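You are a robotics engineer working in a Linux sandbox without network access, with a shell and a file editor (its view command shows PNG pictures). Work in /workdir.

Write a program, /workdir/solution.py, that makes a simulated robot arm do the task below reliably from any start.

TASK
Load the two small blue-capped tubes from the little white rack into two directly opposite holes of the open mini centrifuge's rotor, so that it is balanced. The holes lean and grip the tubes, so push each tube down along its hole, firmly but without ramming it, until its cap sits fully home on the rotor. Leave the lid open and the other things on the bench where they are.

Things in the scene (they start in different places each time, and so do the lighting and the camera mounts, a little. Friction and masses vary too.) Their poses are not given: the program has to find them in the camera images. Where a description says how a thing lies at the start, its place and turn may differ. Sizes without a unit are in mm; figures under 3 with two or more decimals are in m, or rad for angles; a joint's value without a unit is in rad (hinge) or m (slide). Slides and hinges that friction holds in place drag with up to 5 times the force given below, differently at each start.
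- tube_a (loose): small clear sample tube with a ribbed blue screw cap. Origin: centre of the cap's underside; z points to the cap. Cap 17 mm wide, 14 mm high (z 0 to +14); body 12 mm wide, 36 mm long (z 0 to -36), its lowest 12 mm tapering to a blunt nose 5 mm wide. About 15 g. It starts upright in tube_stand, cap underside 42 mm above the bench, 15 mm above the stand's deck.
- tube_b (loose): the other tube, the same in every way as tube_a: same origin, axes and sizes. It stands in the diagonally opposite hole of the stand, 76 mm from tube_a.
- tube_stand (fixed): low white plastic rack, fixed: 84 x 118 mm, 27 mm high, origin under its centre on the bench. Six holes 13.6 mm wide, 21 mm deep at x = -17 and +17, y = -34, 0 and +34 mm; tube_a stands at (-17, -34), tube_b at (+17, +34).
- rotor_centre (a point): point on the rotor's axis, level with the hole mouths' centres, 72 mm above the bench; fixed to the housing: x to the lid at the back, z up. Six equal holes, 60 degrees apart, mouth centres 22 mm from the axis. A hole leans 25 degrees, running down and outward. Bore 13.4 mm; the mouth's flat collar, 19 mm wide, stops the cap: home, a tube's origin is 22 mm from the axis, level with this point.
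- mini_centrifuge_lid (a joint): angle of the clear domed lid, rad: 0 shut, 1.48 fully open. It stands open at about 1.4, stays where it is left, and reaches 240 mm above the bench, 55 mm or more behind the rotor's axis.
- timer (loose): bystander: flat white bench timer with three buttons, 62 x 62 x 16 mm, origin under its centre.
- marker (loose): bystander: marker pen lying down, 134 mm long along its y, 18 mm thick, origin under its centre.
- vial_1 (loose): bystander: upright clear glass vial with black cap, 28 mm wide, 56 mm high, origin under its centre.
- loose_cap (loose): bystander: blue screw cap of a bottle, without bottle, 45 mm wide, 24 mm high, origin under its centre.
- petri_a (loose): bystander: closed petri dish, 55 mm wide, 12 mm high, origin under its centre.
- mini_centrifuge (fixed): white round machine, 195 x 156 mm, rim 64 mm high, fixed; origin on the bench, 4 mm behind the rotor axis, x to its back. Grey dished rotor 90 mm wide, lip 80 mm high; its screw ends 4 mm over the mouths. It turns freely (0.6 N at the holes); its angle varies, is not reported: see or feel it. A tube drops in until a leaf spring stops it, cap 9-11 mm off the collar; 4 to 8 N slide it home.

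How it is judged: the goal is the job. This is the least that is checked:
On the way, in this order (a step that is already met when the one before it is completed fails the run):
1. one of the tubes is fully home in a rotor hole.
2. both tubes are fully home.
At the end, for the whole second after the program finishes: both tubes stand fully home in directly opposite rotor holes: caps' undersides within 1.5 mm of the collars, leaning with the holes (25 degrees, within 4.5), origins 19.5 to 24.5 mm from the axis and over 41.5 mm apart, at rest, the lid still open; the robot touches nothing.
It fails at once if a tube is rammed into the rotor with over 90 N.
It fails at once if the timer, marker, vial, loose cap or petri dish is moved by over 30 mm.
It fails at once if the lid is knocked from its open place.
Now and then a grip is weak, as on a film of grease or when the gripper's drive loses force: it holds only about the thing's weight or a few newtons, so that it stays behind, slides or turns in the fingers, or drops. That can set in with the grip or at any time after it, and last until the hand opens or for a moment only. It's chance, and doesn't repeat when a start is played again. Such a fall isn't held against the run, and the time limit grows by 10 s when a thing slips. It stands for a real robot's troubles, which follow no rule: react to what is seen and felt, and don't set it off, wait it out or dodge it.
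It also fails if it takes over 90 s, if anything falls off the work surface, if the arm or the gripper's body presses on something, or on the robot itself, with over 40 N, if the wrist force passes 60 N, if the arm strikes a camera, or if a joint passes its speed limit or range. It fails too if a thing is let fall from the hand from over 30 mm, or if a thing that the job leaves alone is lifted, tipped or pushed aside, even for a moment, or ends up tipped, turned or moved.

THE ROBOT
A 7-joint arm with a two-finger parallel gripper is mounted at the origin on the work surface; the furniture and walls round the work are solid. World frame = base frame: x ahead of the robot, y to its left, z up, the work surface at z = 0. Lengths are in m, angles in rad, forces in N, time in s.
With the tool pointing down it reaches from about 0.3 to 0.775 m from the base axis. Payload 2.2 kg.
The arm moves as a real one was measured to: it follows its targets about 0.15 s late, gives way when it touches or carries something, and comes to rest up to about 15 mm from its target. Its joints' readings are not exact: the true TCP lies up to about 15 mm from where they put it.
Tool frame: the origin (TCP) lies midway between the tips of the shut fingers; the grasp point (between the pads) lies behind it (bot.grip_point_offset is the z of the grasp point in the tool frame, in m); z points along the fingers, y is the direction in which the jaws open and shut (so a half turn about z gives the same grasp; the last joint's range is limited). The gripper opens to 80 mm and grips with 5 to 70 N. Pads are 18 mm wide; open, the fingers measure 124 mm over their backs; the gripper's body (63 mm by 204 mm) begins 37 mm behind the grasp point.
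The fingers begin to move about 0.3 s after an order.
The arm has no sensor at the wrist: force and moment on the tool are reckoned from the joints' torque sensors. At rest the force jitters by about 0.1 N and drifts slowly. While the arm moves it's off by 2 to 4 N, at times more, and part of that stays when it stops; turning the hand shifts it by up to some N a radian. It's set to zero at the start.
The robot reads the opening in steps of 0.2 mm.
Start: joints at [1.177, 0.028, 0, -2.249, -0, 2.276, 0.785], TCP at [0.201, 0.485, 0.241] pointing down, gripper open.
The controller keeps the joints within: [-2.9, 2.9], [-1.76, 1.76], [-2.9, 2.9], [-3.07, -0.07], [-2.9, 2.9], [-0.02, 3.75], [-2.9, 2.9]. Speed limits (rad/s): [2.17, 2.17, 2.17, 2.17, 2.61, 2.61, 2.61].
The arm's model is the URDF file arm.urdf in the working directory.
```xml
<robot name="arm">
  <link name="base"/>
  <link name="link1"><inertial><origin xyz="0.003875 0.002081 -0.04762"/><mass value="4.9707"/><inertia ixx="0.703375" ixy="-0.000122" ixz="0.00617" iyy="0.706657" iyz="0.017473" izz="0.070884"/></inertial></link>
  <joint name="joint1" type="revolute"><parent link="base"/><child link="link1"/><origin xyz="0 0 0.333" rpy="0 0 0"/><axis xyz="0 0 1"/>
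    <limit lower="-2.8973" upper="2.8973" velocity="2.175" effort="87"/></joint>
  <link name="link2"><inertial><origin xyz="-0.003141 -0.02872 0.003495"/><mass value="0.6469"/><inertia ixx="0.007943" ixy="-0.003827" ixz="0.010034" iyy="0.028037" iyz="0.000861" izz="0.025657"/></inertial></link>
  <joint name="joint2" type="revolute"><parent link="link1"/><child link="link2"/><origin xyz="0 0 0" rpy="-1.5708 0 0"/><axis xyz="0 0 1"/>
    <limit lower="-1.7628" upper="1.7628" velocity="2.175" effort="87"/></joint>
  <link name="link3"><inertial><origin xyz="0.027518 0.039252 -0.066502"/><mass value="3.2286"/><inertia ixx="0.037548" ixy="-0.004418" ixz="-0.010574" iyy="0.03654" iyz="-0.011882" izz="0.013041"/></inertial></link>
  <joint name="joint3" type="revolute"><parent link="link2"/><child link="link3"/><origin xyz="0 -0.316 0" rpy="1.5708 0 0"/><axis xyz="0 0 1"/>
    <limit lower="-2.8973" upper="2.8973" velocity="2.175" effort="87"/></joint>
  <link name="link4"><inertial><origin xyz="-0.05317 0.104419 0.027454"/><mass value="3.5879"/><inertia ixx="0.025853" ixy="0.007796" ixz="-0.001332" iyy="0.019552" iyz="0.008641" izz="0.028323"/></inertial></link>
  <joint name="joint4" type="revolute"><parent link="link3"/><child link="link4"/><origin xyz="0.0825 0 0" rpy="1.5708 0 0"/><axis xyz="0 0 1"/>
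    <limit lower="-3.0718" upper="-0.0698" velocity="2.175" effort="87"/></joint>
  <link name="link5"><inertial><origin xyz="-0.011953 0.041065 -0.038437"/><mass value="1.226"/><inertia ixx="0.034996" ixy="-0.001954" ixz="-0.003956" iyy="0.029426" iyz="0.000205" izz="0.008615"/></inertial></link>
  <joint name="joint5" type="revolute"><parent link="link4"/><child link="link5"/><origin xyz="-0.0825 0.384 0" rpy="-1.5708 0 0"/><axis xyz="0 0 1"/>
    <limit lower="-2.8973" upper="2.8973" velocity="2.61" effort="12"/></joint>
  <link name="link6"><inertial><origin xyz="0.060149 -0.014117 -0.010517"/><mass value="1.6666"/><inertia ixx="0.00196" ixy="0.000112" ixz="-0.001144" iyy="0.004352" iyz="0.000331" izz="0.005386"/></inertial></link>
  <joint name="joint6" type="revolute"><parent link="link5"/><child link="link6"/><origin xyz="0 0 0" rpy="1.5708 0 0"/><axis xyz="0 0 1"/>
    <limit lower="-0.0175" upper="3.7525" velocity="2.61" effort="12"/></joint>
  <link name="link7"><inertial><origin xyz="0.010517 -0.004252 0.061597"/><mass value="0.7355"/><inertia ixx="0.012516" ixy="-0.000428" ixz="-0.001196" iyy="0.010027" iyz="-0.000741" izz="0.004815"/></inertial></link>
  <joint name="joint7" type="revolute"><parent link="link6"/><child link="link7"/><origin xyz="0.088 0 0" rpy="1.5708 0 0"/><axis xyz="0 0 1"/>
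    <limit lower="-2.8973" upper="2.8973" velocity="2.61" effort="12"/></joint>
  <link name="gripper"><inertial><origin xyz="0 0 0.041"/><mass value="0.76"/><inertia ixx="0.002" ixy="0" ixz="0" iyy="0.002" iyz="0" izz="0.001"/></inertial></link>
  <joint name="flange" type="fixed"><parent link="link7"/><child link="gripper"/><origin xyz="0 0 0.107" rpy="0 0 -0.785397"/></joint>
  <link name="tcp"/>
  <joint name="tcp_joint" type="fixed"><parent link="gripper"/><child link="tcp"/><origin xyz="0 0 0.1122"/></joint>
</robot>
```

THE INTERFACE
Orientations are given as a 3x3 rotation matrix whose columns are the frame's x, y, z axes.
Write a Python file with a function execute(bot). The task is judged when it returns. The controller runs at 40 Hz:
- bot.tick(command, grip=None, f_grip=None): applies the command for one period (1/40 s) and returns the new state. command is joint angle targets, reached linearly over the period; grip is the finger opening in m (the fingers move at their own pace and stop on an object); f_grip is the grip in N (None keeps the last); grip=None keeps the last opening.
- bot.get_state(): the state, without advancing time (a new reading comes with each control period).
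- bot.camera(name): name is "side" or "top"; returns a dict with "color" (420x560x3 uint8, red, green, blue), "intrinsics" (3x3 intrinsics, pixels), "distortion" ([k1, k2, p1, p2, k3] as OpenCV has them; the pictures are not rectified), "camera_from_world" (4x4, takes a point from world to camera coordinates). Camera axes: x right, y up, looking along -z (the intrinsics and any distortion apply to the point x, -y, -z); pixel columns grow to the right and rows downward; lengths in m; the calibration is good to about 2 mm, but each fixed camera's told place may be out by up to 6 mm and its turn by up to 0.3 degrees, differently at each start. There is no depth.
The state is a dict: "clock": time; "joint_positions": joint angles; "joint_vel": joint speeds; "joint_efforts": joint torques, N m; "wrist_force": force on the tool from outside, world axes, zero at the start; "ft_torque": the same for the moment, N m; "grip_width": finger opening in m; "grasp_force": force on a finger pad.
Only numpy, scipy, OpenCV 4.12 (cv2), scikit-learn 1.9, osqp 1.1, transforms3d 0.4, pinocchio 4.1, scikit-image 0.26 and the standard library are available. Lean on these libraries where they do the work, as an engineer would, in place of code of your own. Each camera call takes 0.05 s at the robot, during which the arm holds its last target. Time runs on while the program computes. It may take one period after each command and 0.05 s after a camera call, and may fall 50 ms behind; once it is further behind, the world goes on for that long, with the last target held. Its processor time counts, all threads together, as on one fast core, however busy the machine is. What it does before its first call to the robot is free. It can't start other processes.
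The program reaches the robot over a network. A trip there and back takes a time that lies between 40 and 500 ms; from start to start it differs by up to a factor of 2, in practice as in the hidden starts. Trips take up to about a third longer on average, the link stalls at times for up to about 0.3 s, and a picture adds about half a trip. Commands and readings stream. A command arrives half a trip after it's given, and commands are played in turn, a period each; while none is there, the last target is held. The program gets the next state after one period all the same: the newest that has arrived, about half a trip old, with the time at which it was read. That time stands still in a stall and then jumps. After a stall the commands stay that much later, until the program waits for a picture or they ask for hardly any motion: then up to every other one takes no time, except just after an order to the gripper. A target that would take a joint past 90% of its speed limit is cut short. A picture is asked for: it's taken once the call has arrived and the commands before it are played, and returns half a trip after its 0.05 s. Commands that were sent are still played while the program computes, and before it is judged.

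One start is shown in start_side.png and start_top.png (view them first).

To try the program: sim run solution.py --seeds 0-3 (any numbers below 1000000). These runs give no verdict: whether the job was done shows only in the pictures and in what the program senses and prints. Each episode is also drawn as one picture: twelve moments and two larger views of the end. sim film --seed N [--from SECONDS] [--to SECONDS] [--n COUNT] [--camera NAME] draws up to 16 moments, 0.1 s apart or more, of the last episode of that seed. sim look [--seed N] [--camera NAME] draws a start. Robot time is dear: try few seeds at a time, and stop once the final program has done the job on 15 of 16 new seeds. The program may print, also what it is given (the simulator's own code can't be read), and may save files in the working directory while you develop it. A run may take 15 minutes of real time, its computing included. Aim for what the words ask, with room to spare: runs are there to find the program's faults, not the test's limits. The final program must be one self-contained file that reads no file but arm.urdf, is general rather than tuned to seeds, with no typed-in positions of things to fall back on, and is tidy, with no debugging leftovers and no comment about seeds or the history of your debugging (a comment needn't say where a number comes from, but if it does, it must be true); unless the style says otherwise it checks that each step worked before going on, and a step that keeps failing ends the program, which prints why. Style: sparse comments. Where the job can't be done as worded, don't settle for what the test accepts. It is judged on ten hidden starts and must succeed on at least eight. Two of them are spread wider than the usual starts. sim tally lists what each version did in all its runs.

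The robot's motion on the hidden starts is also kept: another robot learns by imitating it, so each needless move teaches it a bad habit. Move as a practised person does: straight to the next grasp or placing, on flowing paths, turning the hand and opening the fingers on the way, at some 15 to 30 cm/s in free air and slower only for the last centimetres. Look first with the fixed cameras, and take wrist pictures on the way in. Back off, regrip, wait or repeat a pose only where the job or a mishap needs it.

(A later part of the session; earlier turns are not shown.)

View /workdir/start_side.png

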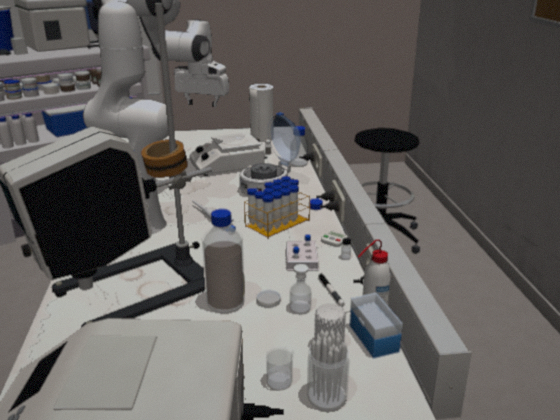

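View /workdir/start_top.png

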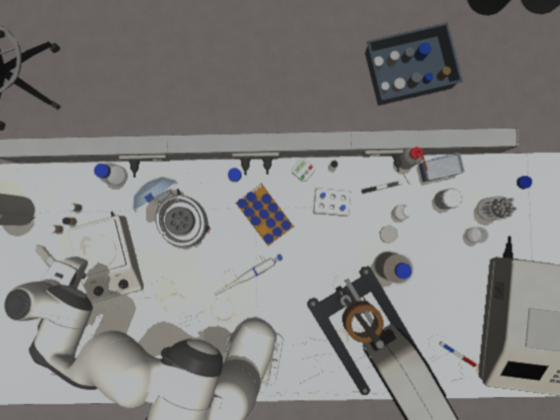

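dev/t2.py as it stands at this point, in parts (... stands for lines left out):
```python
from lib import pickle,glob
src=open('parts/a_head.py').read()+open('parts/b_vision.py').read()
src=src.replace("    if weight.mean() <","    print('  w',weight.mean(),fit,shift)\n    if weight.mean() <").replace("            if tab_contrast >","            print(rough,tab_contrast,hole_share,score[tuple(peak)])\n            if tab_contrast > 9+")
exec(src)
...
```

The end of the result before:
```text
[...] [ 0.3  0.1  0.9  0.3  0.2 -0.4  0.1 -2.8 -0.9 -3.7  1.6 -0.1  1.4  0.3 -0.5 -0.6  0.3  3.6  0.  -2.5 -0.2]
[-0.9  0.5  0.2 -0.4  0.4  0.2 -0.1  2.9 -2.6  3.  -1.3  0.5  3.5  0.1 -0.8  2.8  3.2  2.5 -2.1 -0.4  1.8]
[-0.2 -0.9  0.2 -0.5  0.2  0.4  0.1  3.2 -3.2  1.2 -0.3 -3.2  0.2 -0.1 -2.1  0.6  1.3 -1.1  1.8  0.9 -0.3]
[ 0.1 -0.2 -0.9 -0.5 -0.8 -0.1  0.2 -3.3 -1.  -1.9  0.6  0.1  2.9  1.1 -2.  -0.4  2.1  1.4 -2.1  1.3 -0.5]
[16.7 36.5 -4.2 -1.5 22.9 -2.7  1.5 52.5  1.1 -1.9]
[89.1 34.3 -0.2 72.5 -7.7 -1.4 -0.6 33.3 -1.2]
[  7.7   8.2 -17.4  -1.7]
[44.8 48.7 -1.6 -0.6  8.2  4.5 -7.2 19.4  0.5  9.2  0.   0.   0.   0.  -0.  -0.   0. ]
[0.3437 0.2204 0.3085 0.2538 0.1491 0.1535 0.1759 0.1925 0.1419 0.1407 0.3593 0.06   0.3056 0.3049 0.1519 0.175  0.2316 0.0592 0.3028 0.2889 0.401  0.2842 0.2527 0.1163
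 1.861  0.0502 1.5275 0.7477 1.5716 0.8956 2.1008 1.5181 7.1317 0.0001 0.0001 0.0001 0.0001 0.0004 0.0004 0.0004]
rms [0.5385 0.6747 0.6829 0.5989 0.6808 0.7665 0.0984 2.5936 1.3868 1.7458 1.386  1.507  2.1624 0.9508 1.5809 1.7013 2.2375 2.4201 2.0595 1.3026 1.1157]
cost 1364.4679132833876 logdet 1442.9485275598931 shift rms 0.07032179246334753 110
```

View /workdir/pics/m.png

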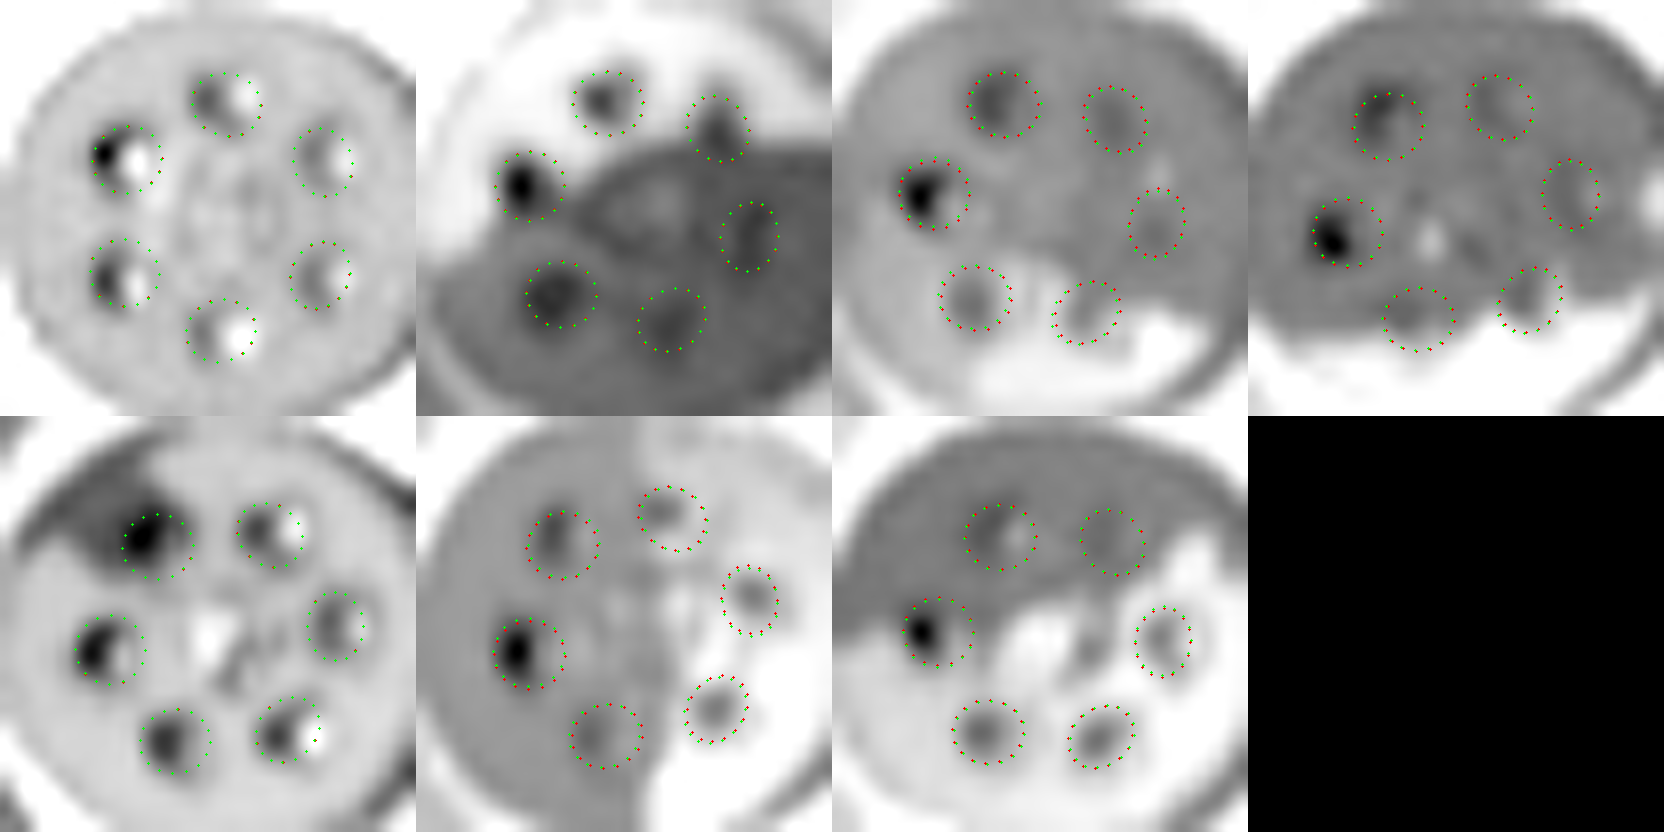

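```bash
cd /workdir; python3 - <<'E'
import re
s=open('parts/b_vision.py').read()
s=s.replace("        dark = -np.log(sample(top.grey, self.project(top, ring)).clip(0.02)).mean(axis=0)\n",'''        brightness = np.log(sample(top.grey, self.project(top, ring)).clip(0.02))
        dark = ndimage.black_tophat(brightness, size=(1, 15), mode="wrap")
''').replace("angle += np.clip(","angle += 0.7 * np.clip(").replace("-0.45, 0.45","-0.5, 0.5").replace("[-1.5, 8.2, 5.0, -7.0, 17.0, 0.0, 5.0]","[-0.8, 8.2, 4.6, -7.2, 18.5, 0.0, 5.0]")
open('parts/b_vision.py','w').write(s)
s=open('parts/e_job.py').read().replace("angle=0.5","angle=0.6").replace("(0.5, 1.0)","(0.6, 1.1)");open('parts/e_job.py','w').write(s)
s=open('dev/geo.py').read().replace("[.37,.15],[.47,.31]","[.31,.13],[.47,.31]").replace("[.34,-.39],[.53,-.21]","[.32,-.39],[.54,-.2]").replace("uniform(28,62)","uniform(24,66)").replace("ang=np.degrees(np.linalg.norm(pin.log3(j.arm.tool.rotation@g.at_hole(sc,h).T)))","ang=max(ang if k else 0,np.degrees(np.linalg.norm(pin.log3(j.arm.tool.rotation@g.at_hole(sc,h).T))))").replace("np.degrees(g.tilt)","ang").replace("for ly in (0,1)","for ly in (0,)").replace("range(120)","range(240)")
open('dev/geo.py','w').write(s)
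E
sh dev/build.sh; OMP_NUM_THREADS=1 python3 dev/geo.py; awk 'length>120' solution.py; wc -l solution.py; sed -n 1,400p solution.py
```

```bash
cd /workdir; sed -n '/^# -* arm/,$p' solution.py
```

```text
refused 0
[[-0.016  1.     0.9    0.02   0.761  2.225  0.062 19.775  0.001 20.833]
 [ 0.005  4.     9.695  0.031  0.88   2.387  0.084 20.449  0.005 22.363]
 [ 0.011 10.    17.3    0.037  1.321  3.509  0.246 21.5    0.02  25.981]
 [ 0.014 10.    19.005  0.038  1.394 13.587  0.289 22.9    0.109 31.172]
 [ 0.015 10.    21.2    0.038  1.419 22.608  0.289 23.275  0.282 32.649]]
115 [-0.016  8.    16.5    0.031  1.209 16.195  0.062 22.725  0.011 26.817]
25 [-0.014  8.    15.5    0.037  1.299  9.975  0.085 21.075  0.079 28.117]
80 [-0.008  3.    10.     0.037  0.936  3.071  0.266 21.025  0.037 21.965]
178 [-0.006  3.    10.6    0.037  1.327  4.155  0.278 21.025  0.026 26.454]
72 [-0.005  3.    18.9    0.037  0.854  2.803  0.289 20.85   0.036 22.397]
123 [-0.004  3.    18.3    0.027  1.398  3.519  0.241 20.95   0.054 26.713]
28 [-0.003  8.    16.1    0.038  1.307 15.171  0.094 22.6    0.013 28.151]
144 [-0.001  3.    19.7    0.036  1.094  3.158  0.282 21.625  0.039 24.865]
43 [ 0.001  3.    10.7    0.037  1.338  4.412  0.262 21.125  0.026 24.039]
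73 [ 0.003  4.     4.7    0.038  1.356  4.455  0.12  22.9    0.016 32.434]
            points, normals = silhouette(self.project(top, centre * [1, 1, 0] + bowl_edge(edge, self.lid_angle, turn(48))))
        aside = INNER_REACH * heading(rotor + angle * np.sign(bearing(self.scene.stand.translation) - rotor)) + CARRY_Z * UP
1059 solution.py
"""Load two sample tubes into opposite holes of a mini centrifuge's rotor.

Neither the joint readings nor the camera poses are exact enough for the holes, so one Kalman
filter estimates their errors together with the places of the tubes and the rotor, from pictures
of those things and of the dark parts of the wrist. Each tube is slid into its hole as far as the
leaf spring and then pressed home with the fingertips, since fingers round the cap would land on
the rotor first.
"""
from collections import deque
from dataclasses import dataclass, replace
from itertools import combinations, product

import cv2
import numpy as np
import pinocchio as pin
from scipy import ndimage, signal
from scipy.spatial import ConvexHull
from scipy.spatial.transform import Rotation
from skimage.feature import peak_local_max
from skimage.measure import label, regionprops

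DT = 1 / 40
UP = np.array([0.0, 0.0, 1.0])

CAP_HEIGHT, BODY_LENGTH = 0.014, 0.036
LYING_CAP_Z, LYING_PITCH = 0.009, np.radians(6)
STAND_SIZE = np.array([0.042, 0.059, 0.027])  # half length, half width, height
STAND_PIVOTS = np.array(list(product((-0.017, 0.017), (-0.034, 0, 0.034), [0.022])))  # a loose tube tips about these
STAND_CAP_Z, TUBE_SPACING = 0.049, 0.076
ROTOR_Z, ROTOR_RADIUS, HOLE_CIRCLE = 0.072, 0.045, 0.022
HOLE_LEAN = np.radians(25)
LID_TOP = 0.24


class Failure(Exception):
    """A step of the job could not be done."""


def unit(v):
    return v / np.linalg.norm(v, axis=-1, keepdims=True)


def heading(angle):
    return np.stack([np.cos(angle), np.sin(angle), np.zeros_like(angle)], axis=-1)


def bearing(vector):
    return np.arctan2(vector[1], vector[0])


def wrap(angle):
    return (angle + np.pi) % (2 * np.pi) - np.pi


def turn(count):
    return np.linspace(0, 2 * np.pi, count, endpoint=False)


def circle(centre, axis, radius, count=48):
    return centre + radius * heading(turn(count)) @ pin.Quaternion.FromTwoVectors(UP, axis).matrix().T


def place(frame, points):
    return np.asarray(points) @ frame.rotation.T + frame.translation


# ---------------------------------------------------------------- kinematics

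MODEL = pin.buildModelFromUrdf("arm.urdf")
DATA = MODEL.createData()
TCP, FLANGE = MODEL.getFrameId("tcp"), MODEL.getFrameId("gripper")
FOREARM, WRIST = MODEL.getFrameId("link5"), MODEL.getFrameId("link6")
LIMIT_MARGIN = 0.12


def pose(q, frame=TCP):
    pin.forwardKinematics(MODEL, DATA, q)
    return pin.updateFramePlacement(MODEL, DATA, frame).copy()


def jacobian(q, frame=TCP):
    return pin.computeFrameJacobian(MODEL, DATA, q, frame, pin.LOCAL_WORLD_ALIGNED).copy()


def solve_ik(position, rotation, posture, loyalty=0.02):
    """Joint angles for a tool pose, drawn towards a posture; high `loyalty` gives up orientation for it."""
    weight = np.array([30, 30, 30, 1, 1, 1])
    pull = np.array([1, 1, 4, 1, 1, 1, 1]) * loyalty
    q = posture.copy()
    for _ in range(25):
        tool = pose(q)
        error = np.r_[position - tool.translation, pin.log3(rotation @ tool.rotation.T)] * weight
        jac = jacobian(q) * weight[:, None]
        excess = q - np.clip(q, MODEL.lowerPositionLimit + LIMIT_MARGIN, MODEL.upperPositionLimit - LIMIT_MARGIN)
        step = np.linalg.solve(jac.T @ jac + np.diag(pull**2 + 5 * (excess != 0)),
                               jac.T @ error + pull**2 * (posture - q) - 5 * excess)
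        size = np.abs(step).max()
        q += step * min(1, 0.4 / (size + 1e-12))
        if size < 1e-4:
            break
    return q


# ---------------------------------------------------------------- pictures

class Picture:
    """One camera frame. `error` is the camera's shift, turn and focal-length error."""

    def __init__(self, name, shot):
        self.name = name
        self.intrinsics, self.distortion = shot["intrinsics"], shot["distortion"]
        transform = np.diag([1.0, -1.0, -1.0]) @ shot["camera_from_world"][:3]
        self.rotation = transform[:, :3]
        self.origin = -self.rotation.T @ transform[:, 3]
        colours = shot["color"][::6, ::6].reshape(-1, 3).astype(np.float32)
        brightness = colours.sum(axis=1)
        white = np.median(colours[brightness >= np.percentile(brightness, 85)], axis=0)
        red, green, blue = cv2.split(shot["color"] / white)
        self.grey = (red + green + blue) / 3
        self.blue = blue - red

    def project(self, points, error):
        local = (points - self.origin - error[:3]) @ (pin.exp3(error[3:6]) @ self.rotation).T
        flat = local[..., :2] / local[..., 2:]
        r2 = np.sum(flat**2, axis=-1, keepdims=True)
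        k1, k2, _, _, k3 = self.distortion
        scale = (1 + r2 * (k1 + r2 * (k2 + r2 * k3))) * (1 + error[6])
        return flat * scale * np.diag(self.intrinsics)[:2] + self.intrinsics[:2, 2]

    def locate(self, pixel, height, error):
        flat = cv2.undistortPoints(np.array([[pixel]], float), self.intrinsics, self.distortion).ravel()
        ray = np.r_[flat / (1 + error[6]), 1] @ pin.exp3(error[3:6]) @ self.rotation
        origin = self.origin + error[:3]
        return origin + ray * (height - origin[2]) / ray[2]


def sample(image, pixels, method=cv2.INTER_LANCZOS4):
    grid = pixels.reshape(-1, *pixels.shape[-2:]).astype(np.float32)
    return cv2.remap(image, grid, None, method, borderMode=cv2.BORDER_REPLICATE).reshape(pixels.shape[:-1])


def edge_score(image, dark_pixels, light_pixels):
    dark, light = (sample(image, pixels, cv2.INTER_LINEAR) for pixels in (dark_pixels, light_pixels))
    return np.tanh((light - dark) / (np.abs(light + dark) + 0.1) / 0.12).mean(axis=-1)


def silhouette(pixels, count=48):
    """Evenly spaced points on the convex hull, with their outward normals."""
    corners = pixels[ConvexHull(pixels).vertices]
    corners = np.vstack([corners, corners[:1]])
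    length = np.r_[0, np.cumsum(np.linalg.norm(np.diff(corners, axis=0), axis=1))]
    steps = np.linspace(0, length[-1], count, endpoint=False)
    points = np.column_stack([np.interp(steps, length, c) for c in corners.T])
    tangents = unit(np.roll(points, -1, axis=0) - np.roll(points, 1, axis=0))
    return points, tangents[:, ::-1] * [1, -1]


def edge_offsets(image, points, normals):
    """Distance along each normal to the steepest rise, and whether there is a clear one."""
    steps = np.linspace(-2, 2, 41)
    profile = sample(image, points[:, None] + steps[:, None] * normals[:, None])
    slope = profile[:, 10:] - profile[:, :-10]
    peak = slope.argmax(axis=1)
    strength = slope.max(axis=1)
    clear = (peak > 0) & (peak < 30) & (strength > max(0.015, 0.25 * np.median(strength)))
    return steps[peak + 5], clear


def match_outline(image, points, normals, reach):
    """Shift that lays an outline on edges which brighten along the normals, and its covariance."""
    steps = np.arange(-reach, reach + 0.01, 0.75)
    shifts = np.stack(np.meshgrid(steps, steps), axis=-1).reshape(-1, 1, 2)
    score = edge_score(image, points - 0.8 * normals + shifts, points + 0.8 * normals + shifts)
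    shift = shifts[score.argmax(), 0]
    design = np.c_[normals, np.ones(len(points))]  # blur may grow or shrink the outline
    for _ in range(2):
        offsets, clear = edge_offsets(image, points + shift, normals)
        weight = clear.astype(float)
        for _ in range(5):
            spread = np.linalg.inv(design.T @ (weight[:, None] * design) + np.diag([0.01, 0.01, 5]))
            fit = spread @ design.T @ (weight * offsets)
            weight = clear / (1 + ((offsets - design @ fit) / 0.35) ** 2)
        shift = shift + fit[:2]
    if weight.mean() < 0.45 or abs(fit[2]) > 0.6:
        return None
    return shift, spread[:2, :2] * len(points) / 2


def blue_spots(picture):
    """Centres and areas, in pixels, of the compact, strongly blue patches."""
    spots = []
    for region in regionprops(label(picture.blue > 0.2)):
        if 5 <= region.area <= 80:
            window = tuple(slice(max(s.start - 2, 0), s.stop + 2) for s in region.slice)
            patch = picture.blue[window]
            row, column = ndimage.center_of_mass(np.clip(patch / patch.max() - 0.2, 0, 0.5))
            spots.append((np.array([column + window[1].start, row + window[0].start]),
                          np.sum(patch > patch.max() / 2)))
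    return spots


# ---------------------------------------------------------------- estimation

def loop(x, y, z):
    """Closed curve from the Fourier coefficients of its coordinates, given in mm."""
    return np.column_stack([np.polyval(c[::-1], np.exp(1j * turn(48))).real for c in (x, y, z)]) / 1000


# Outlines on link 6, fitted to pictures: the dark disc on top and the light plate in the side cover.
DISC = loop([88.8, 34.2], [72.7, -7.6, -1.3], [-0.5, 33.3j, -0.9j])
COVER = loop([16.5, 36.5, -3.9, -1.5], [0, 23.1j, -2.6j, 1.6j], [52.4, 1.3, -1.8])
CAP_BLUR = np.vstack([circle(z * UP, UP, 0.0067, 16) for z in (-0.0055, 0.0055)])  # a cap's apparent size
# This arm's mean joint offsets as fitted to pictures; only the filter's first guess.
USUAL_OFFSETS = np.array([-0.8, 8.2, 4.6, -7.2, 18.5, 0.0, 5.0]) / 1000


def pad_corners(width, side):
    return np.array(list(product((-0.008, 0.008), side * (width / 2 + np.array([0, 0.008])), (-0.0174, -0.0014))))


# Edges as they appear from above (the rotor, the bowl floor, the rim): half length, half width,
# height, and +1 where the picture brightens outwards.
BOWL_EDGES = ((0.0455, 0.0455, 0.062, 1), (0.063, 0.0565, 0.039, -1), (0.073, 0.065, 0.064, 1))


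def bowl_edge(edge, lid_angle, phases, shift=0.0):
    length, width, height, polarity = edge
    back, across = (heading(lid_angle + quarter)[..., None, :] for quarter in (0, np.pi / 2))
    return ((length + polarity * shift) * np.cos(phases)[:, None] * back
            + (width + polarity * shift) * np.sin(phases)[:, None] * across + height * UP)


def rotor_corners(centre):
    """The cylinder that the rotor appears to be in the blurred top view."""
    return np.vstack([circle(np.r_[centre, z], UP, ROTOR_RADIUS) for z in (0.074, 0.046)])


JOINTS, ROTOR, HELD = slice(0, 7), slice(21, 23), slice(23, 26)
CAMERAS = {"top": slice(7, 14), "side": slice(14, 21)}
CAPS = (slice(26, 29), slice(29, 32))


class Scene:
    """Kalman filter over joint offsets, camera errors, the rotor's centre and the caps' centres."""

    def __init__(self):
        camera = [0.003] * 3 + [0.002] * 3 + [0.002]
        self.x = np.r_[USUAL_OFFSETS, np.zeros(25)]
        self.cov = np.diag(np.r_[[0.005] * 7, camera, camera, [0.03] * 11] ** 2)
        self.axes, self.strays = [UP, UP], np.zeros((2, 3))  # a stray is a fallen cap's shift
        self.rotor_angle = self.lid_angle = None

    @property
    def offsets(self):
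        return self.x[JOINTS]

    @property
    def rotor(self):
        return np.r_[self.x[ROTOR], ROTOR_Z]

    @property
    def stand(self):
        first, second = (self.x[part] for part in CAPS)
        return pin.SE3(pin.exp3((bearing(second - first) - np.arctan2(34, 17)) * UP), (first + second) / 2 * [1, 1, 0])

    def cap(self, tube):
        return self.x[CAPS[tube]] + self.strays[tube]

    def standing(self, tube):
        return self.axes[tube][2] > 0.5

    def hole(self, angle):
        """Mouth centre and upward axis of the hole at this angle."""
        out = heading(angle)
        return self.rotor + HOLE_CIRCLE * out, np.cos(HOLE_LEAN) * UP - np.sin(HOLE_LEAN) * out

    def project(self, picture, points, x=None):
        return picture.project(points, (self.x if x is None else x)[CAMERAS[picture.name]])

    def locate(self, picture, pixel, height):
        return picture.locate(pixel, height, self.x[CAMERAS[picture.name]])

    def reset(self, part, value, sigma):
        self.x[part] = value
        self.cov[part, :] = self.cov[:, part] = 0
        self.cov[part, part] = np.eye(len(value)) * np.square(sigma)

    def linearise(self, model):
        value = model(self.x)
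        return value, np.column_stack([model(self.x + d) - value for d in 1e-5 * np.eye(len(self.x))]) / 1e-5

    def update(self, jac, residual, noise):
        inverse = np.linalg.inv(jac @ self.cov @ jac.T + noise)
        if residual @ inverse @ residual > 16:
            return False
        gain = self.cov @ jac.T @ inverse
        self.x = self.x + gain @ residual
        self.cov = self.cov - gain @ jac @ self.cov
        return True

    def see_point(self, picture, point, pixel, sigma):
        expected, jac = self.linearise(lambda x: self.project(picture, point(x), x))
        return self.update(jac, pixel - expected, sigma**2 * np.eye(2))

    def see_shape(self, picture, image, shape, sigma, polarity=1):
        """Look for a convex shape where it is expected, and learn from where it is."""
        _, jac = self.linearise(lambda x: self.project(picture, shape(x).mean(axis=0), x))
        reach = min(12, 1 + 3.5 * np.sqrt(np.diag(jac @ self.cov @ jac.T).max()))
        points, normals = silhouette(self.project(picture, shape(self.x)))
        keep = np.all((points > 2) & (points < np.array(image.shape[::-1]) - 3), axis=1)
        match = match_outline(image, points[keep], polarity * normals[keep], reach) if keep.mean() > 0.6 else None
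        return match is not None and self.update(jac, match[0], sigma**2 * match[1])

    def see_wrist(self, picture, q):
        wrist = pose(q + self.offsets, WRIST)
        facing = wrist.rotation.T @ unit(picture.origin - wrist.translation)
        if facing[1] > 0.75:
            self.see_shape(picture, picture.grey, lambda x: place(pose(q + x[JOINTS], WRIST), DISC), 0.15)
        if facing[2] > 0.6:
            self.see_shape(picture, picture.grey, lambda x: place(pose(q + x[JOINTS], WRIST), COVER), 0.15, -1)

    def see_pad(self, side, q, width):
        tool = pose(q + self.offsets)
        view = tool.rotation.T @ unit(side.origin - tool.translation)
        if abs(view[0]) > 0.45 and abs(view[1]) > 0.35:
            pad = pad_corners(width, -np.sign(view[1]))
            self.see_shape(side, side.grey, lambda x: place(pose(q + x[JOINTS]), pad), 0.3)

    def cap_spots(self, top, height):
        """Pixels and places of the blue spots that are the size of a cap."""
        found = []
        for pixel, area in blue_spots(top):
            point = self.locate(top, pixel, height)
            width = np.sqrt(4 * area / np.pi) * (top.origin[2] - height) / top.intrinsics[0, 0]
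            if 0.012 < width < 0.024:
                found.append((pixel, point))
        return found

    def find_tubes(self, top, side):
        def misfit(pair):
            return abs(np.linalg.norm(pair[0][1] - pair[1][1]) - TUBE_SPACING)

        spots = [s for s in self.cap_spots(top, STAND_CAP_Z) if 0.3 < np.linalg.norm(s[1][:2]) < 0.8]
        pair = min(combinations(spots, 2), key=misfit, default=None)
        if pair is None or misfit(pair) > 0.005:
            raise Failure("the two tubes are not to be seen in the stand")
        for part, (pixel, point) in zip(CAPS, pair):
            self.reset(part, point, [0.03, 0.03, 0.0002])
            self.see_point(top, lambda x: x[part] + 0.004 * UP, pixel, 0.15)
            self.see_shape(side, 1 - side.blue, lambda x: x[part] + CAP_BLUR, 0.3)

    def find_rotor(self, top):
        """Search round every blue spot, as the tab on top of the open lid, for the centrifuge's edges."""
        spots = cv2.GaussianBlur(top.blue, (0, 0), 1.5) - cv2.GaussianBlur(top.blue, (0, 0), 4)
        angles, ring = turn(150), turn(16)
        reaches = np.arange(0.055, 0.088, 0.003)[:, None, None] * heading(angles)
        inner, outer = (np.concatenate([bowl_edge(edge, angles, ring, 0.002 * side) for edge in BOWL_EDGES], axis=1)
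                        for side in (-1, 1))
        candidates = []
        for peak in peak_local_max(spots, min_distance=6, threshold_abs=0.06, num_peaks=30):
            tab = self.locate(top, peak[::-1], LID_TOP)
            if 0.3 < np.linalg.norm(tab[:2]) < 0.85:
                origin = np.r_[tab[:2], ROTOR_Z]
                pixel = self.project(top, origin)
                scale = (self.project(top, origin + 0.01 * np.eye(3)) - pixel) / 0.01
                dark, light = ((edge - ROTOR_Z * UP) @ scale + (pixel - reaches @ scale)[:, :, None]
                               for edge in (inner, outer))
                score = edge_score(top.grey, dark, light)
                best = np.unravel_index(score.argmax(), score.shape)
                candidates.append((score[best], origin - reaches[best], angles[best[1]]))
        if not candidates:
            raise Failure("the centrifuge's lid is not to be seen")
        _, centre, self.lid_angle = max(candidates, key=lambda c: c[0])
        outlines = [silhouette(self.project(top, rotor_corners(centre[:2])), 96)]
        for edge in BOWL_EDGES[1:]:
            points, normals = silhouette(self.project(top, centre * [1, 1, 0] + bowl_edge(edge, self.lid_angle, turn(48))))
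            outlines.append((points, edge[3] * normals))
        match = match_outline(top.grey, *np.concatenate(outlines, axis=1), 1.5)
        if match is None:
            raise Failure("the centrifuge's rotor is not to be seen")
        self.reset(ROTOR, centre[:2], 0.03)
        self.see_point(top, lambda x: np.r_[x[ROTOR], ROTOR_Z], self.project(top, centre) + match[0], 0.15)
        self.find_holes(top)

    def find_holes(self, top):
        """The rotor's angle, from the sixth harmonic of the darkness round the hole circle."""
        angles = turn(120)
        ring = self.rotor + np.linspace(0.019, 0.027, 5)[:, None, None] * heading(angles)
        brightness = np.log(sample(top.grey, self.project(top, ring)).clip(0.02))
        dark = ndimage.black_tophat(brightness, size=(1, 15), mode="wrap")
        self.rotor_angle = np.angle(np.mean(dark * np.exp(6j * angles))) / 6

    def nearest_hole(self, angle):
        return angle + wrap(6 * (self.rotor_angle - angle)) / 6

    def take(self, tube, q):
        """Carry a cap's place over into the frame of the hand that has shut on it."""
        stray = self.strays[tube]
        held, jac = self.linearise(lambda x: pose(q + x[JOINTS]).actInv(x[CAPS[tube]] + stray) * [1, 0, 1])
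        self.reset(HELD, held, 0.03)
```

```text
# ---------------------------------------------------------------- arm

# The arm's own controller, friction and sag, as approximated from recorded moves.
JOINT_STIFFNESS = np.array([40.0, 30, 50, 25, 35, 25, 10])
TOOL_STIFFNESS = np.array([700.0, 700, 700, 15, 15, 15])
JOINT_DAMPING = np.array([4.0, 6, 5, 5, 3, 2, 1])
TOOL_DAMPING = np.array([37.0, 37, 37, 2, 2, 2])
FRICTION = np.array([0.72, 0.95, 0.6, 0.75, 0.65, 0.65, 0.4])
SAG_FORCE, MOTOR_INERTIA = 3.0, 0.09

FAST, NEAR, SLOW = 0.30, 0.12, 0.04
JOINT_SPEED = 1.3


def stiffness(q):
    flange = jacobian(q, FLANGE)
    return np.diag(JOINT_STIFFNESS) + flange.T @ (TOOL_STIFFNESS[:, None] * flange)


@dataclass
class Leg:
    """Straight piece of a path; `turned` is how much of the hand's turn is done at its end."""
    end: np.ndarray
    speed: float
    turned: float = 1.0


class Arm:
    """Follows tool paths, making up for the friction and sag of the soft joints."""

    def __init__(self, bot, scene):
        self.bot, self.scene = bot, scene
        self.state = bot.get_state()
        self.target = self.q.copy()
        self.history = deque([self.target] * 64, maxlen=64)
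        self.trips, self.delay, self.backlog = [], 8, 0
        self.sliding = np.zeros(7)
        self.trim = np.zeros(7)
        self.opening = self.squeeze = None
        self.yield_across = None  # in contact, errors are corrected along this axis only
        self.stalled = False
        self.forces = deque([self.state["wrist_force"]], maxlen=3)

    @property
    def q(self):
        return self.state["joint_positions"]

    @property
    def width(self):
        return self.state["grip_width"]

    @property
    def force(self):
        return np.mean(self.forces, axis=0)

    @property
    def tool(self):
        return pose(self.q + self.scene.offsets)

    @property
    def aim(self):
        return pose(self.target + self.scene.offsets).translation

    @property
    def speed(self):
        return np.linalg.norm(jacobian(self.q)[:3] @ self.state["joint_vel"])

    def push_direction(self, axis):
        """The way to move the target so that the blocked fingertips push along this axis."""
        tip = jacobian(self.q)[:3]
        return unit(tip @ np.linalg.solve(stiffness(self.q), axis @ tip))

    def grip(self, opening, squeeze=20):
        self.opening, self.squeeze = opening, squeeze

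    def picture(self, name):
        shot = self.bot.camera(name)
        self.state, self.backlog = self.bot.get_state(), 0
        return Picture(name, shot)

    def pictures(self):
        """Both cameras' pictures; the time that the second takes gives the link's delay."""
        top = self.picture("top")
        asked = self.state["clock"]
        side = self.picture("side")
        self.trips.append(np.clip((self.state["clock"] - asked - 0.05) / 1.5, 0.04, 0.6))
        self.delay = round((min(self.trips) + 0.11) / DT)
        return top, side

    def step(self, target):
        move = target - self.target
        flange, tip = jacobian(target, FLANGE), jacobian(target)[:3]
        damping = np.diag(JOINT_DAMPING) + flange.T @ (TOOL_DAMPING[:, None] * flange)

        due = np.array(self.history)[-self.delay - self.backlog - 2:-self.delay + 3] - self.q
        error = due[np.linalg.norm(due @ tip.T, axis=1).argmin()]
        if self.yield_across is not None:
            error = np.linalg.pinv(flange)[:, :3] @ self.yield_across * (self.yield_across @ tip @ error)
        gain = 0 if self.stalled else 0.55 / (self.delay + 5) / (1 + (self.speed / 0.08) ** 4)
        self.trim = np.clip(self.trim + gain * error, -0.02, 0.02)
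        self.sliding = np.clip(self.sliding + (move + gain * error) / 0.002, -1, 1)

        acceleration = np.clip((target - 2 * self.history[-1] + self.history[-2]) / DT**2, -4, 4)
        torque = (0.9 * FRICTION * self.sliding + damping @ move / DT + SAG_FORCE * flange[2]
                  + (pin.crba(MODEL, DATA, target) + MOTOR_INERTIA * np.eye(7)) @ acceleration)
        command = target + self.trim + np.linalg.solve(stiffness(target), torque)
        clock = self.state["clock"]
        self.state = self.bot.tick(command, self.opening, self.squeeze)
        self.opening = self.squeeze = None
        self.stalled = self.state["clock"] == clock
        self.backlog += self.stalled
        self.target = target
        self.history.append(target)
        self.forces.append(self.state["wrist_force"])

    def hold(self, duration, until=lambda: False):
        for _ in range(round(duration / DT)):
            self.step(self.target)
            if until():
                return True
        return False

    def settle(self, tolerance, patience=0.8):
        def arrived():
            error = pose(self.target).translation - pose(self.q).translation
            return np.linalg.norm(error) < tolerance and self.speed < 0.01

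        return self.hold(patience, arrived)

    def relax(self, trim):
        """Stop pushing: aim at where the arm is, with the trim it had before the contact."""
        self.yield_across = None
        self.target, self.trim = self.q.copy(), trim
        self.history.extend([self.target] * self.history.maxlen)

    def path(self, legs, rotation=None, posture=None, rounding=0.3):
        """Joint targets, one a period, along the legs with their corners rounded."""
        offsets = self.scene.offsets.copy()
        first = self.target + offsets
        start = pose(first)
        last = solve_ik(legs[-1].end, start.rotation if rotation is None else rotation,
                        first if posture is None else posture)
        knots = [np.r_[start.translation, first]]
        for leg in legs:
            between = first + leg.turned * (last - first)
            loyalty = 0.6 if 0 < leg.turned < 1 else 0.12
            knots.append(np.r_[leg.end, solve_ik(leg.end, pose(between).rotation, between, loyalty)])
        spans = np.diff(knots, axis=0)
        durations = np.maximum(np.linalg.norm(spans[:, :3], axis=1) / [leg.speed for leg in legs],
                               np.abs(spans[:, 3:]).max(axis=1) / JOINT_SPEED)
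        times = np.r_[0, np.cumsum(durations)]
        window = signal.windows.hann(round(rounding / DT) + 2)[1:-1]
        ticks = np.arange(2 * DT - rounding, times[-1] + rounding, DT)
        for point in np.column_stack([np.convolve(np.interp(ticks, times, k), window / window.sum(), "valid")
                                      for k in np.transpose(knots)]):
            yield solve_ik(point[:3], pose(point[3:]).rotation, point[3:], 0.4) - offsets

    def move(self, legs, rotation=None, posture=None, rounding=0.3, until=lambda: False):
        """Follow a path; returns True if `until` ended it early."""
        for target in self.path(legs, rotation, posture, rounding):
            self.step(target)
            if until():
                self.brake()
                return True
        return False

    def brake(self):
        move = self.history[-1] - self.history[-2]
        for share in np.linspace(1, 0, round(np.abs(move).max() / DT**2 / 4) + 1)[1:]:
            self.step(self.target + share * move)


# ---------------------------------------------------------------- planning

# Keep-out boxes round the bench's fixed furniture: x, y, heading, half length, half width, height.
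FURNITURE = np.array([
    [0.660, 0.000, 0.00, 0.057, 0.900, 0.125],  # service rail
    [0.575, -0.470, 0.00, 0.035, 0.015, 0.085],  # plugs in it
    [0.575, -0.020, 0.00, 0.035, 0.050, 0.085],
    [0.410, -0.047, 0.61, 0.086, 0.050, 0.125],  # wire rack
    [0.408, -0.491, 0.00, 0.022, 0.022, 0.110],  # flask
    [0.236, -0.441, 0.00, 0.040, 0.040, 0.245],  # large bottle
    [0.583, -0.513, 0.00, 0.035, 0.030, 0.190],  # wash bottle
    [0.133, -0.295, 0.00, 0.012, 0.012, 0.670],  # retort stand
    [0.140, -0.295, 0.45, 0.065, 0.040, 0.350],
    [0.320, 0.478, 0.26, 0.078, 0.078, 0.100],  # hot plate
])

# Spheres (x, y, z, radius) that outline the hand and the forearm.
HAND_SPHERES = np.array(
    [[x, y, z, 0] for x, y, z in product((-0.03, 0, 0.03), np.linspace(-0.102, 0.102, 9), (-0.046, -0.08, -0.11))]
    + [[0, 0, z, 0.047] for z in (-0.13, -0.16, -0.2, -0.26)])
FOREARM_SPHERES = np.array([[0, -0.01, 0, 0.055], [0, 0.07, 0, 0.06], [0, 0.08, -0.1, 0.045],
                            [0, 0.02, -0.22, 0.065], [0, 0, -0.3, 0.065], [0.06, 0, -0.384, 0.1]])

# Angle between hand and tube about the jaw axis, such that at the rotor the hand leans away from the lid.
BACK_TILT, FRONT_TILT, LYING_TILTS = np.radians(-13), np.radians(28), np.radians([45, 54, 63, 72, 81])
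GRASP_DEPTH = 0.007  # of the cap's centre behind the fingertips
PAD_HALF_WIDTH = 0.0087


@dataclass
class Grasp:
    tube: int
    tilt: float
    depth: float
    opening: float
    rotation: np.ndarray = None
    posture: np.ndarray = None
    cost: float = np.inf

    def hand(self, axis, forward):
        """The hand's orientation for this tube axis, with the jaws square to `forward`."""
        jaw = unit(np.cross(forward, axis))
        tilt = Rotation.from_euler("y", self.tilt).as_matrix()
        return np.column_stack([np.cross(axis, jaw), jaw, -axis]) @ tilt

    def at_hole(self, scene, hole):
        return self.hand(scene.hole(hole)[1], heading(scene.lid_angle))

    def point(self, scene):
        return scene.cap(self.tube) + self.depth * self.rotation[:, 2]


def obstacles(scene):
    lid = scene.rotor + 0.09 * heading(scene.lid_angle)
    return np.vstack([FURNITURE, [*lid[:2], scene.lid_angle, 0.035, 0.08, LID_TOP + 0.01],
                      [*scene.rotor[:2], scene.lid_angle, 0.08, 0.07, 0.064],
                      [*scene.stand.translation[:2], bearing(scene.stand.rotation[:, 0]), *STAND_SIZE]])


def distances(points, boxes):
    flat = (points[:, None, :2] - boxes[:, :2]) @ [1, 1j] * np.exp(-1j * boxes[:, 2])
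    outside = np.stack(np.broadcast_arrays(np.abs(flat.real), np.abs(flat.imag), points[:, 2:]), -1) - boxes[:, 3:]
    return (np.linalg.norm(outside.clip(0), axis=-1) + outside.max(axis=-1).clip(None, 0)).min(axis=1)


def clearance(q, boxes):
    return min((distances(place(pose(q, frame), spheres[:, :3]), boxes) - spheres[:, 3]).min()
               for frame, spheres in ((TCP, HAND_SPHERES), (FOREARM, FOREARM_SPHERES)))


def finger_clearance(q, opening, boxes):
    backs = [[x, side * (opening / 2 + thickness), z] for x, side, (thickness, z)
             in product((-0.009, 0.009), (-1, 1), ((0.008, 0), (0.013, -0.02), (0.022, -0.045)))]
    return distances(place(pose(q), backs), boxes).min()


def angle_between(first, second):
    return np.linalg.norm(pin.log3(first @ second.T))


def posture_at(position, rotation, swivel=0.0):
    wrist_turn = wrap(bearing(position) - bearing(rotation[:, 1]) - np.pi / 4)
    usual = np.array([bearing(position) - swivel, 0.4, swivel, -2.1, 0, 2.5, wrist_turn])
    return solve_ik(position, rotation, usual, 0.06)


def plan_grasp(scene, tube, hole):
    """The grasp that keeps clear of things and needs the least turning on the way to the hole; its cost is
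    infinite if there is none."""
    axis, boxes = scene.axes[tube], obstacles(scene)
    if scene.standing(tube):
        tilt = BACK_TILT if np.cos(hole - scene.lid_angle) > 0 else FRONT_TILT
        options = [(Grasp(tube, tilt, GRASP_DEPTH, 0.04), heading(yaw)) for yaw in np.radians(range(-100, 101, 10))]
    else:
        options = []
        for tilt in LYING_TILTS:
            lean = np.pi / 2 - tilt - LYING_PITCH
            depth = (LYING_CAP_Z - 0.002 - PAD_HALF_WIDTH * np.sin(lean)) / np.cos(lean)
            options.append((Grasp(tube, tilt, depth, 0.032), -UP))
    goals = {}
    for grasp in {grasp.tilt: grasp for grasp, _ in options}.values():
        rotation = grasp.at_hole(scene, hole)
        q = posture_at(scene.rotor + 0.015 * UP, rotation)
        if scene.standing(tube) or angle_between(pose(q).rotation, rotation) < 0.06 and clearance(q, boxes) > 0.005:
            goals[grasp.tilt] = q
    best = options[0][0]
    for swivel in (0, -0.5, 0.5):
        for grasp, forward in options:
            if grasp.tilt not in goals:
                continue
            grasp, goal = replace(grasp, rotation=grasp.hand(axis, forward)), goals[grasp.tilt]
            q = posture_at(grasp.point(scene), grasp.rotation, swivel)
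            room = clearance(q, boxes)
            cost = (np.linalg.norm(q - goal) + 0.7 * angle_between(pose(goal).rotation, grasp.rotation)
                    + abs(swivel) + 200 * max(0, 0.025 - room))
            if cost >= best.cost or angle_between(pose(q).rotation, grasp.rotation) > 0.06:
                continue
            raised = solve_ik(grasp.point(scene) + 0.12 * UP, grasp.rotation, q, 0.6)
            if min(room, clearance(raised, boxes)) > -0.005 and finger_clearance(q, grasp.opening, boxes) > -0.002:
                best = replace(grasp, posture=q, cost=cost)
        if best.posture is not None and clearance(best.posture, boxes) > 0.02:
            break
    return best


# ---------------------------------------------------------------- the job

RELEASE_WIDTH, PRESS_WIDTH, EMPTY_WIDTH = 0.026, 0.002, 0.008
GRIP_FORCE, WEAK_GRIP = 50, 2
TOUCH_FORCE, BLOCKED_FORCE, PRESS_FORCE, MAX_PRESS_FORCE = 3, 7, 13, 25
FINGERTIP_GIVE = 0.002
# From the collar to the cap: at the spring, with the body in the hole, with the nose in it, and before it.
SPRING_GAP, ENTERED_GAP, NOSE_IN_GAP, HOVER_GAP = 0.010, 0.021, 0.027, BODY_LENGTH + 0.014
CARRY_Z, EMPTY_Z, INNER_REACH = 0.2, 0.17, 0.37
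# Where to try next, outwards and sideways, when the tube's nose lands beside the hole.
SEARCH = np.array([[4, 0], [-4, 0], [9, 0], [2, 5], [2, -5], [14, 0], [-9, 0]]) / 1000
MAX_MISHAPS = 4


class Slip(Exception):
    """The tube is no longer where the hand should have it."""


class Job:
    def __init__(self, bot):
        self.scene = Scene()
        self.arm = Arm(bot, self.scene)
        self.way_out = []
        self.first_pictures = None
        self.seen_at_rotor = False
        self.back = None  # angle of the chosen hole on the lid's side
        self.loaded = {}  # tube: 0 for the back hole, pi for the front one

    def run(self):
        scene = self.scene
        top, side = self.first_pictures = self.arm.pictures()
        scene.find_rotor(top)
        scene.find_tubes(top, side)
        self.calibrate(top, side)
        self.back = scene.nearest_hole(scene.lid_angle)
        first = min((0, 1), key=lambda tube: plan_grasp(scene, tube, self.back).cost
                    + plan_grasp(scene, 1 - tube, self.back + np.pi).cost)
        self.load(first)
        self.load(1 - first)
        self.withdraw()
        self.check_loaded(self.arm.picture("top"))
        print("Both tubes are home in opposite holes.")

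    def load(self, tube):
        for _ in range(MAX_MISHAPS):
            slot = self.choose_slot(tube)
            grasp = plan_grasp(self.scene, tube, self.back + slot)
            if np.isinf(grasp.cost):
                raise Failure("there is no room to grasp a tube")
            try:
                self.pick(grasp)
                self.back += self.insert(grasp, self.back + slot)
                self.press(grasp, self.back + slot)
            except Slip as slip:
                print(f"Mishap: {slip}; looking for the tube.")
                if not self.recover(grasp, self.back + slot):
                    continue
            self.loaded[tube] = slot
            return
        raise Failure("a tube keeps slipping")

    def choose_slot(self, tube):
        """A tube picked up lying is held at such a slant that only the front hole can take it."""
        slots = (0, np.pi) if self.scene.standing(tube) else (np.pi,)
        free = [slot for slot in slots if slot not in self.loaded.values()]
        if not free:
            raise Failure("the fallen tube can't be brought to the free hole")
        return free[0]

    def calibrate(self, top, side):
        self.scene.see_wrist(top, self.arm.q)
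        self.scene.see_wrist(side, self.arm.q)
        if self.arm.width > 0.035:
            self.scene.see_pad(side, self.arm.q, self.arm.width)

    def check_loaded(self, top):
        """See that the loaded tubes are in their holes, and how far the rotor has turned."""
        angles = [self.scene.cap_in_rotor(top, self.back + slot) for slot in self.loaded.values()]
        if None in angles:
            raise Failure("a pressed tube is not to be seen in its hole")
        backs = np.array(angles) - list(self.loaded.values())
        if np.ptp(backs) > 0.5:
            raise Failure("the tubes are not in opposite holes")
        self.back = backs.mean()

    def travel(self, way_in, rotation, posture, height, until=lambda: False):
        """Leave by the last way out, cross above the furniture and arrive by `way_in`."""
        legs, self.way_out = self.way_out, []
        start, end = legs[-1].end if legs else self.arm.aim, way_in[0].end
        across = (end - start) * [1, 1, 0]
        distance = np.linalg.norm(across)
        if distance > 0.02:
            room = np.clip(distances(np.array([start, end]), FURNITURE) - 0.04, 0, 0.05)
            climb, descent = np.outer(np.minimum(0.3, room / distance), across)
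            if start[2] < height - 0.01:
                start = np.r_[(start + climb)[:2], height]
                legs.append(Leg(start, FAST, 0.05))
            above = np.r_[(end - descent)[:2], height]
            middle = (start + above) / 2
            if distance > 0.4 and np.linalg.norm(middle[:2]) < INNER_REACH:
                legs.append(Leg(np.r_[INNER_REACH * unit(middle[:2]), max(start[2], height)], FAST, 0.5))
            legs.append(Leg(above, FAST, 0.97))
        return self.arm.move(legs + way_in, rotation, posture, 0.6, until)

    def withdraw(self, angle=0.6):
        """Move aside, towards the stand, out of the top camera's view of the rotor."""
        rotor = bearing(self.scene.rotor)
        aside = INNER_REACH * heading(rotor + angle * np.sign(bearing(self.scene.stand.translation) - rotor)) + CARRY_Z * UP
        legs, self.way_out = self.way_out, []
        start = legs[-1].end if legs else self.arm.aim
        if start[2] < EMPTY_Z:
            legs.append(Leg(np.r_[(0.8 * start + 0.2 * aside)[:2], EMPTY_Z], FAST, 0.1))
        upright = Rotation.from_euler("xz", [np.pi, self.scene.lid_angle]).as_matrix()
        self.arm.move(legs + [Leg(aside, FAST)], upright, posture_at(aside, upright), 0.6)
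        self.arm.hold(0.1)

    def pick(self, grasp):
        arm, scene = self.arm, self.scene
        point = grasp.point(scene)
        arm.grip(grasp.opening)
        way_in = [Leg(point + 0.045 * UP, 0.22)]
        if self.loaded and not scene.strays[grasp.tube].any():
            way_in += [Leg(point + 0.015 * UP, NEAR), Leg(point, SLOW)]
            self.travel(way_in, grasp.rotation, grasp.posture, EMPTY_Z)
        else:
            self.travel(way_in + [Leg(point + 0.03 * UP, NEAR)], grasp.rotation, grasp.posture, EMPTY_Z)
            arm.hold(0.15)
            self.calibrate(*arm.pictures())
            point, rest = grasp.point(scene), arm.force
            if arm.move([Leg(point + 0.016 * UP, 0.06), Leg(point, SLOW)],
                        until=lambda: (arm.force - rest)[2] > 10):
                self.way_out = [Leg(point + 0.035 * UP, NEAR, 0)]
                raise Slip("the fingers landed on something")
        arm.settle(0.002)
        self.shut()
        if self.loaded:
            self.check_loaded(arm.picture("top"))
        self.confirm_grip(grasp)

    def shut(self):
        self.arm.grip(0, GRIP_FORCE)
        self.arm.hold(0.35)

    def confirm_grip(self, grasp):
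        arm = self.arm
        arm.yield_across = UP
        arm.hold(1.0, lambda: arm.width < 0.0175 and arm.state["grasp_force"] > WEAK_GRIP)
        arm.yield_across = None
        self.way_out = [Leg(arm.aim + 0.035 * UP, NEAR, 0)]
        if not 0.013 < arm.width < 0.018:
            self.release(grasp.opening)
            raise Slip("the fingers did not shut on the cap")
        self.scene.take(grasp.tube, arm.q)

    def release(self, opening=RELEASE_WIDTH):
        self.arm.grip(opening)
        if not self.arm.hold(2.0, lambda: self.arm.width > opening - 0.007):
            raise Failure("the gripper does not open")

    def carry(self, grasp, way_in, rotation, until):
        """Travel with the tube; a grip that fails while the tube is still in the stand is taken afresh."""
        arm = self.arm
        origin, posture = arm.aim, posture_at(way_in[-1].end, rotation)

        def weak():
            return arm.state["grasp_force"] < WEAK_GRIP and np.linalg.norm(arm.aim - origin) < 0.02

        for _ in range(MAX_MISHAPS):
            ended = self.travel(way_in, rotation, posture, CARRY_Z, lambda: self.empty() or weak() or until())
            if self.empty():
                raise Slip("the tube slipped out of the fingers")
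            if np.linalg.norm(arm.aim - origin) > 0.05:
                return ended
            print("Mishap: the grip is weak; gripping again.")
            arm.move([Leg(origin, SLOW)])
            self.release()
            self.shut()
            self.confirm_grip(grasp)
        raise Failure("the grip stays weak")

    def empty(self):
        return self.arm.width < EMPTY_WIDTH

    def insert(self, grasp, hole):
        """Slide the tube into its hole as far as the leaf spring and let go; returns how far the rotor turned."""
        arm, scene = self.arm, self.scene
        rotation, axis = grasp.at_hole(scene, hole), scene.hole(hole)[1]
        sideways = heading(hole + np.pi / 2)
        shift, rest, trim = np.zeros(3), arm.force, arm.trim

        def at(gap):
            return scene.hole(hole)[0] + shift + (gap + CAP_HEIGHT / 2) * axis - rotation @ scene.x[HELD]

        def gap():
            return np.linalg.norm(arm.tool.translation - at(0))

        def slide_in():
            return [Leg(at(BODY_LENGTH + 0.007), 0.025), Leg(at(SPRING_GAP), 0.03)]

        def blocked():
            nonlocal rest, trim
            if gap() > HOVER_GAP - 0.002:
                rest, trim = arm.force, arm.trim
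            push = (arm.force - rest) @ axis
            arm.yield_across = axis if gap() < BODY_LENGTH - 0.002 or push > TOUCH_FORCE else None
            return push > (PRESS_FORCE if gap() < NOSE_IN_GAP else BLOCKED_FORCE) or self.empty()

        way_in = [Leg(at(HOVER_GAP + 0.02), 0.2), Leg(at(HOVER_GAP), 0.06)]
        if self.seen_at_rotor:
            stopped = self.carry(grasp, way_in + slide_in(), rotation, blocked)
        else:
            self.carry(grasp, way_in, rotation, blocked)
            arm.hold(0.1)
            self.calibrate(*arm.pictures())
            self.seen_at_rotor = True
            stopped = arm.move(slide_in(), rotation, until=blocked)
        trials = iter(SEARCH)
        while stopped and gap() > ENTERED_GAP:
            arm.hold(0.25)
            if blocked():
                arm.relax(trim)
                lift = Leg(at(max(gap(), BODY_LENGTH) + 0.007), 0.06)
                if self.empty():
                    raise Slip("the tube slipped out at the hole")
                trial = next(trials, None)
                if trial is None:
                    arm.move([lift])
                    raise Failure("the tube does not find its hole")
                print("Mishap: the tube landed beside the hole; trying next to it.")
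                step = trial @ [np.cross(sideways, axis), sideways] - shift
                shift = shift + step
                arm.move([lift, Leg(lift.end + step, SLOW)], rotation)
            stopped = arm.move(slide_in()[1:], rotation, until=blocked)
        if stopped:
            arm.relax(trim)
        turned = (arm.tool.translation - at(0) + shift) @ sideways / HOLE_CIRCLE
        self.release()
        arm.yield_across = None
        return turned

    def press(self, grasp, hole):
        """Push the cap home with the leading edge of the shut fingertips."""
        arm = self.arm
        mouth, axis = self.scene.hole(hole)
        rotation = grasp.at_hole(self.scene, hole)
        edge = -np.sign(grasp.tilt) * PAD_HALF_WIDTH * rotation[:, 0]
        home = mouth + (CAP_HEIGHT - FINGERTIP_GIVE) * axis - edge
        if np.linalg.norm(arm.aim - home) > 0.05:
            self.travel([Leg(home + 0.04 * axis, 0.2)], rotation, posture_at(home, rotation), EMPTY_Z)
        back, midway = arm.push_direction(axis), home + SPRING_GAP / 2 * axis

        def gap():
            return (place(arm.tool, rotation.T @ edge) - edge - home) @ axis

        def firm():
            push = (arm.force - rest) @ axis
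            if push > TOUCH_FORCE:
                arm.yield_across = back
            return push > MAX_PRESS_FORCE or push > PRESS_FORCE and gap() < 0.001 and arm.speed < 0.015

        for _ in range(2):
            arm.move([Leg(midway + 0.0125 * back, 0.07)], rotation, rounding=0.25)
            arm.grip(PRESS_WIDTH)
            arm.hold(1.5, lambda: arm.width < RELEASE_WIDTH - 0.001)
            rest, trim = arm.force, arm.trim
            if not arm.move([Leg(midway - 0.022 * back, 0.025)], until=firm):
                arm.hold(0.8, firm)
            arm.hold(0.2)
            seated = (arm.force - rest) @ axis > 0.8 * PRESS_FORCE and -0.005 < gap() < 0.003
            arm.relax(trim)
            self.way_out = [Leg(home + 0.03 * axis, NEAR, 0)]
            if seated:
                return
        raise Slip("the cap did not go home")

    def recover(self, grasp, hole):
        """Find a lost tube again. If it has dropped into its hole, press it home and return True."""
        arm, scene, tube = self.arm, self.scene, grasp.tube
        arm.yield_across = None
        for angle in (0.6, 1.1):
            self.withdraw(angle)
            pictures = arm.pictures()
            dropped_in = scene.cap_in_rotor(pictures[0], hole, SPRING_GAP)
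            if dropped_in is not None:
                self.back += dropped_in - hole
                self.press(grasp, dropped_in)
                return True
            if self.loaded:
                self.check_loaded(pictures[0])
                other = scene.hole(self.back + self.loaded[1 - tube])[0]
            else:
                scene.find_holes(pictures[0])
                self.back, other = scene.nearest_hole(scene.lid_angle), scene.cap(1 - tube)
            if scene.find_fallen(tube, pictures, self.first_pictures, other):
                return False
        raise Failure("a fallen tube is not to be seen")


def execute(bot):
    try:
        Job(bot).run()
    except (Failure, Slip) as failure:
        print(f"Stopped: {failure}.")
```

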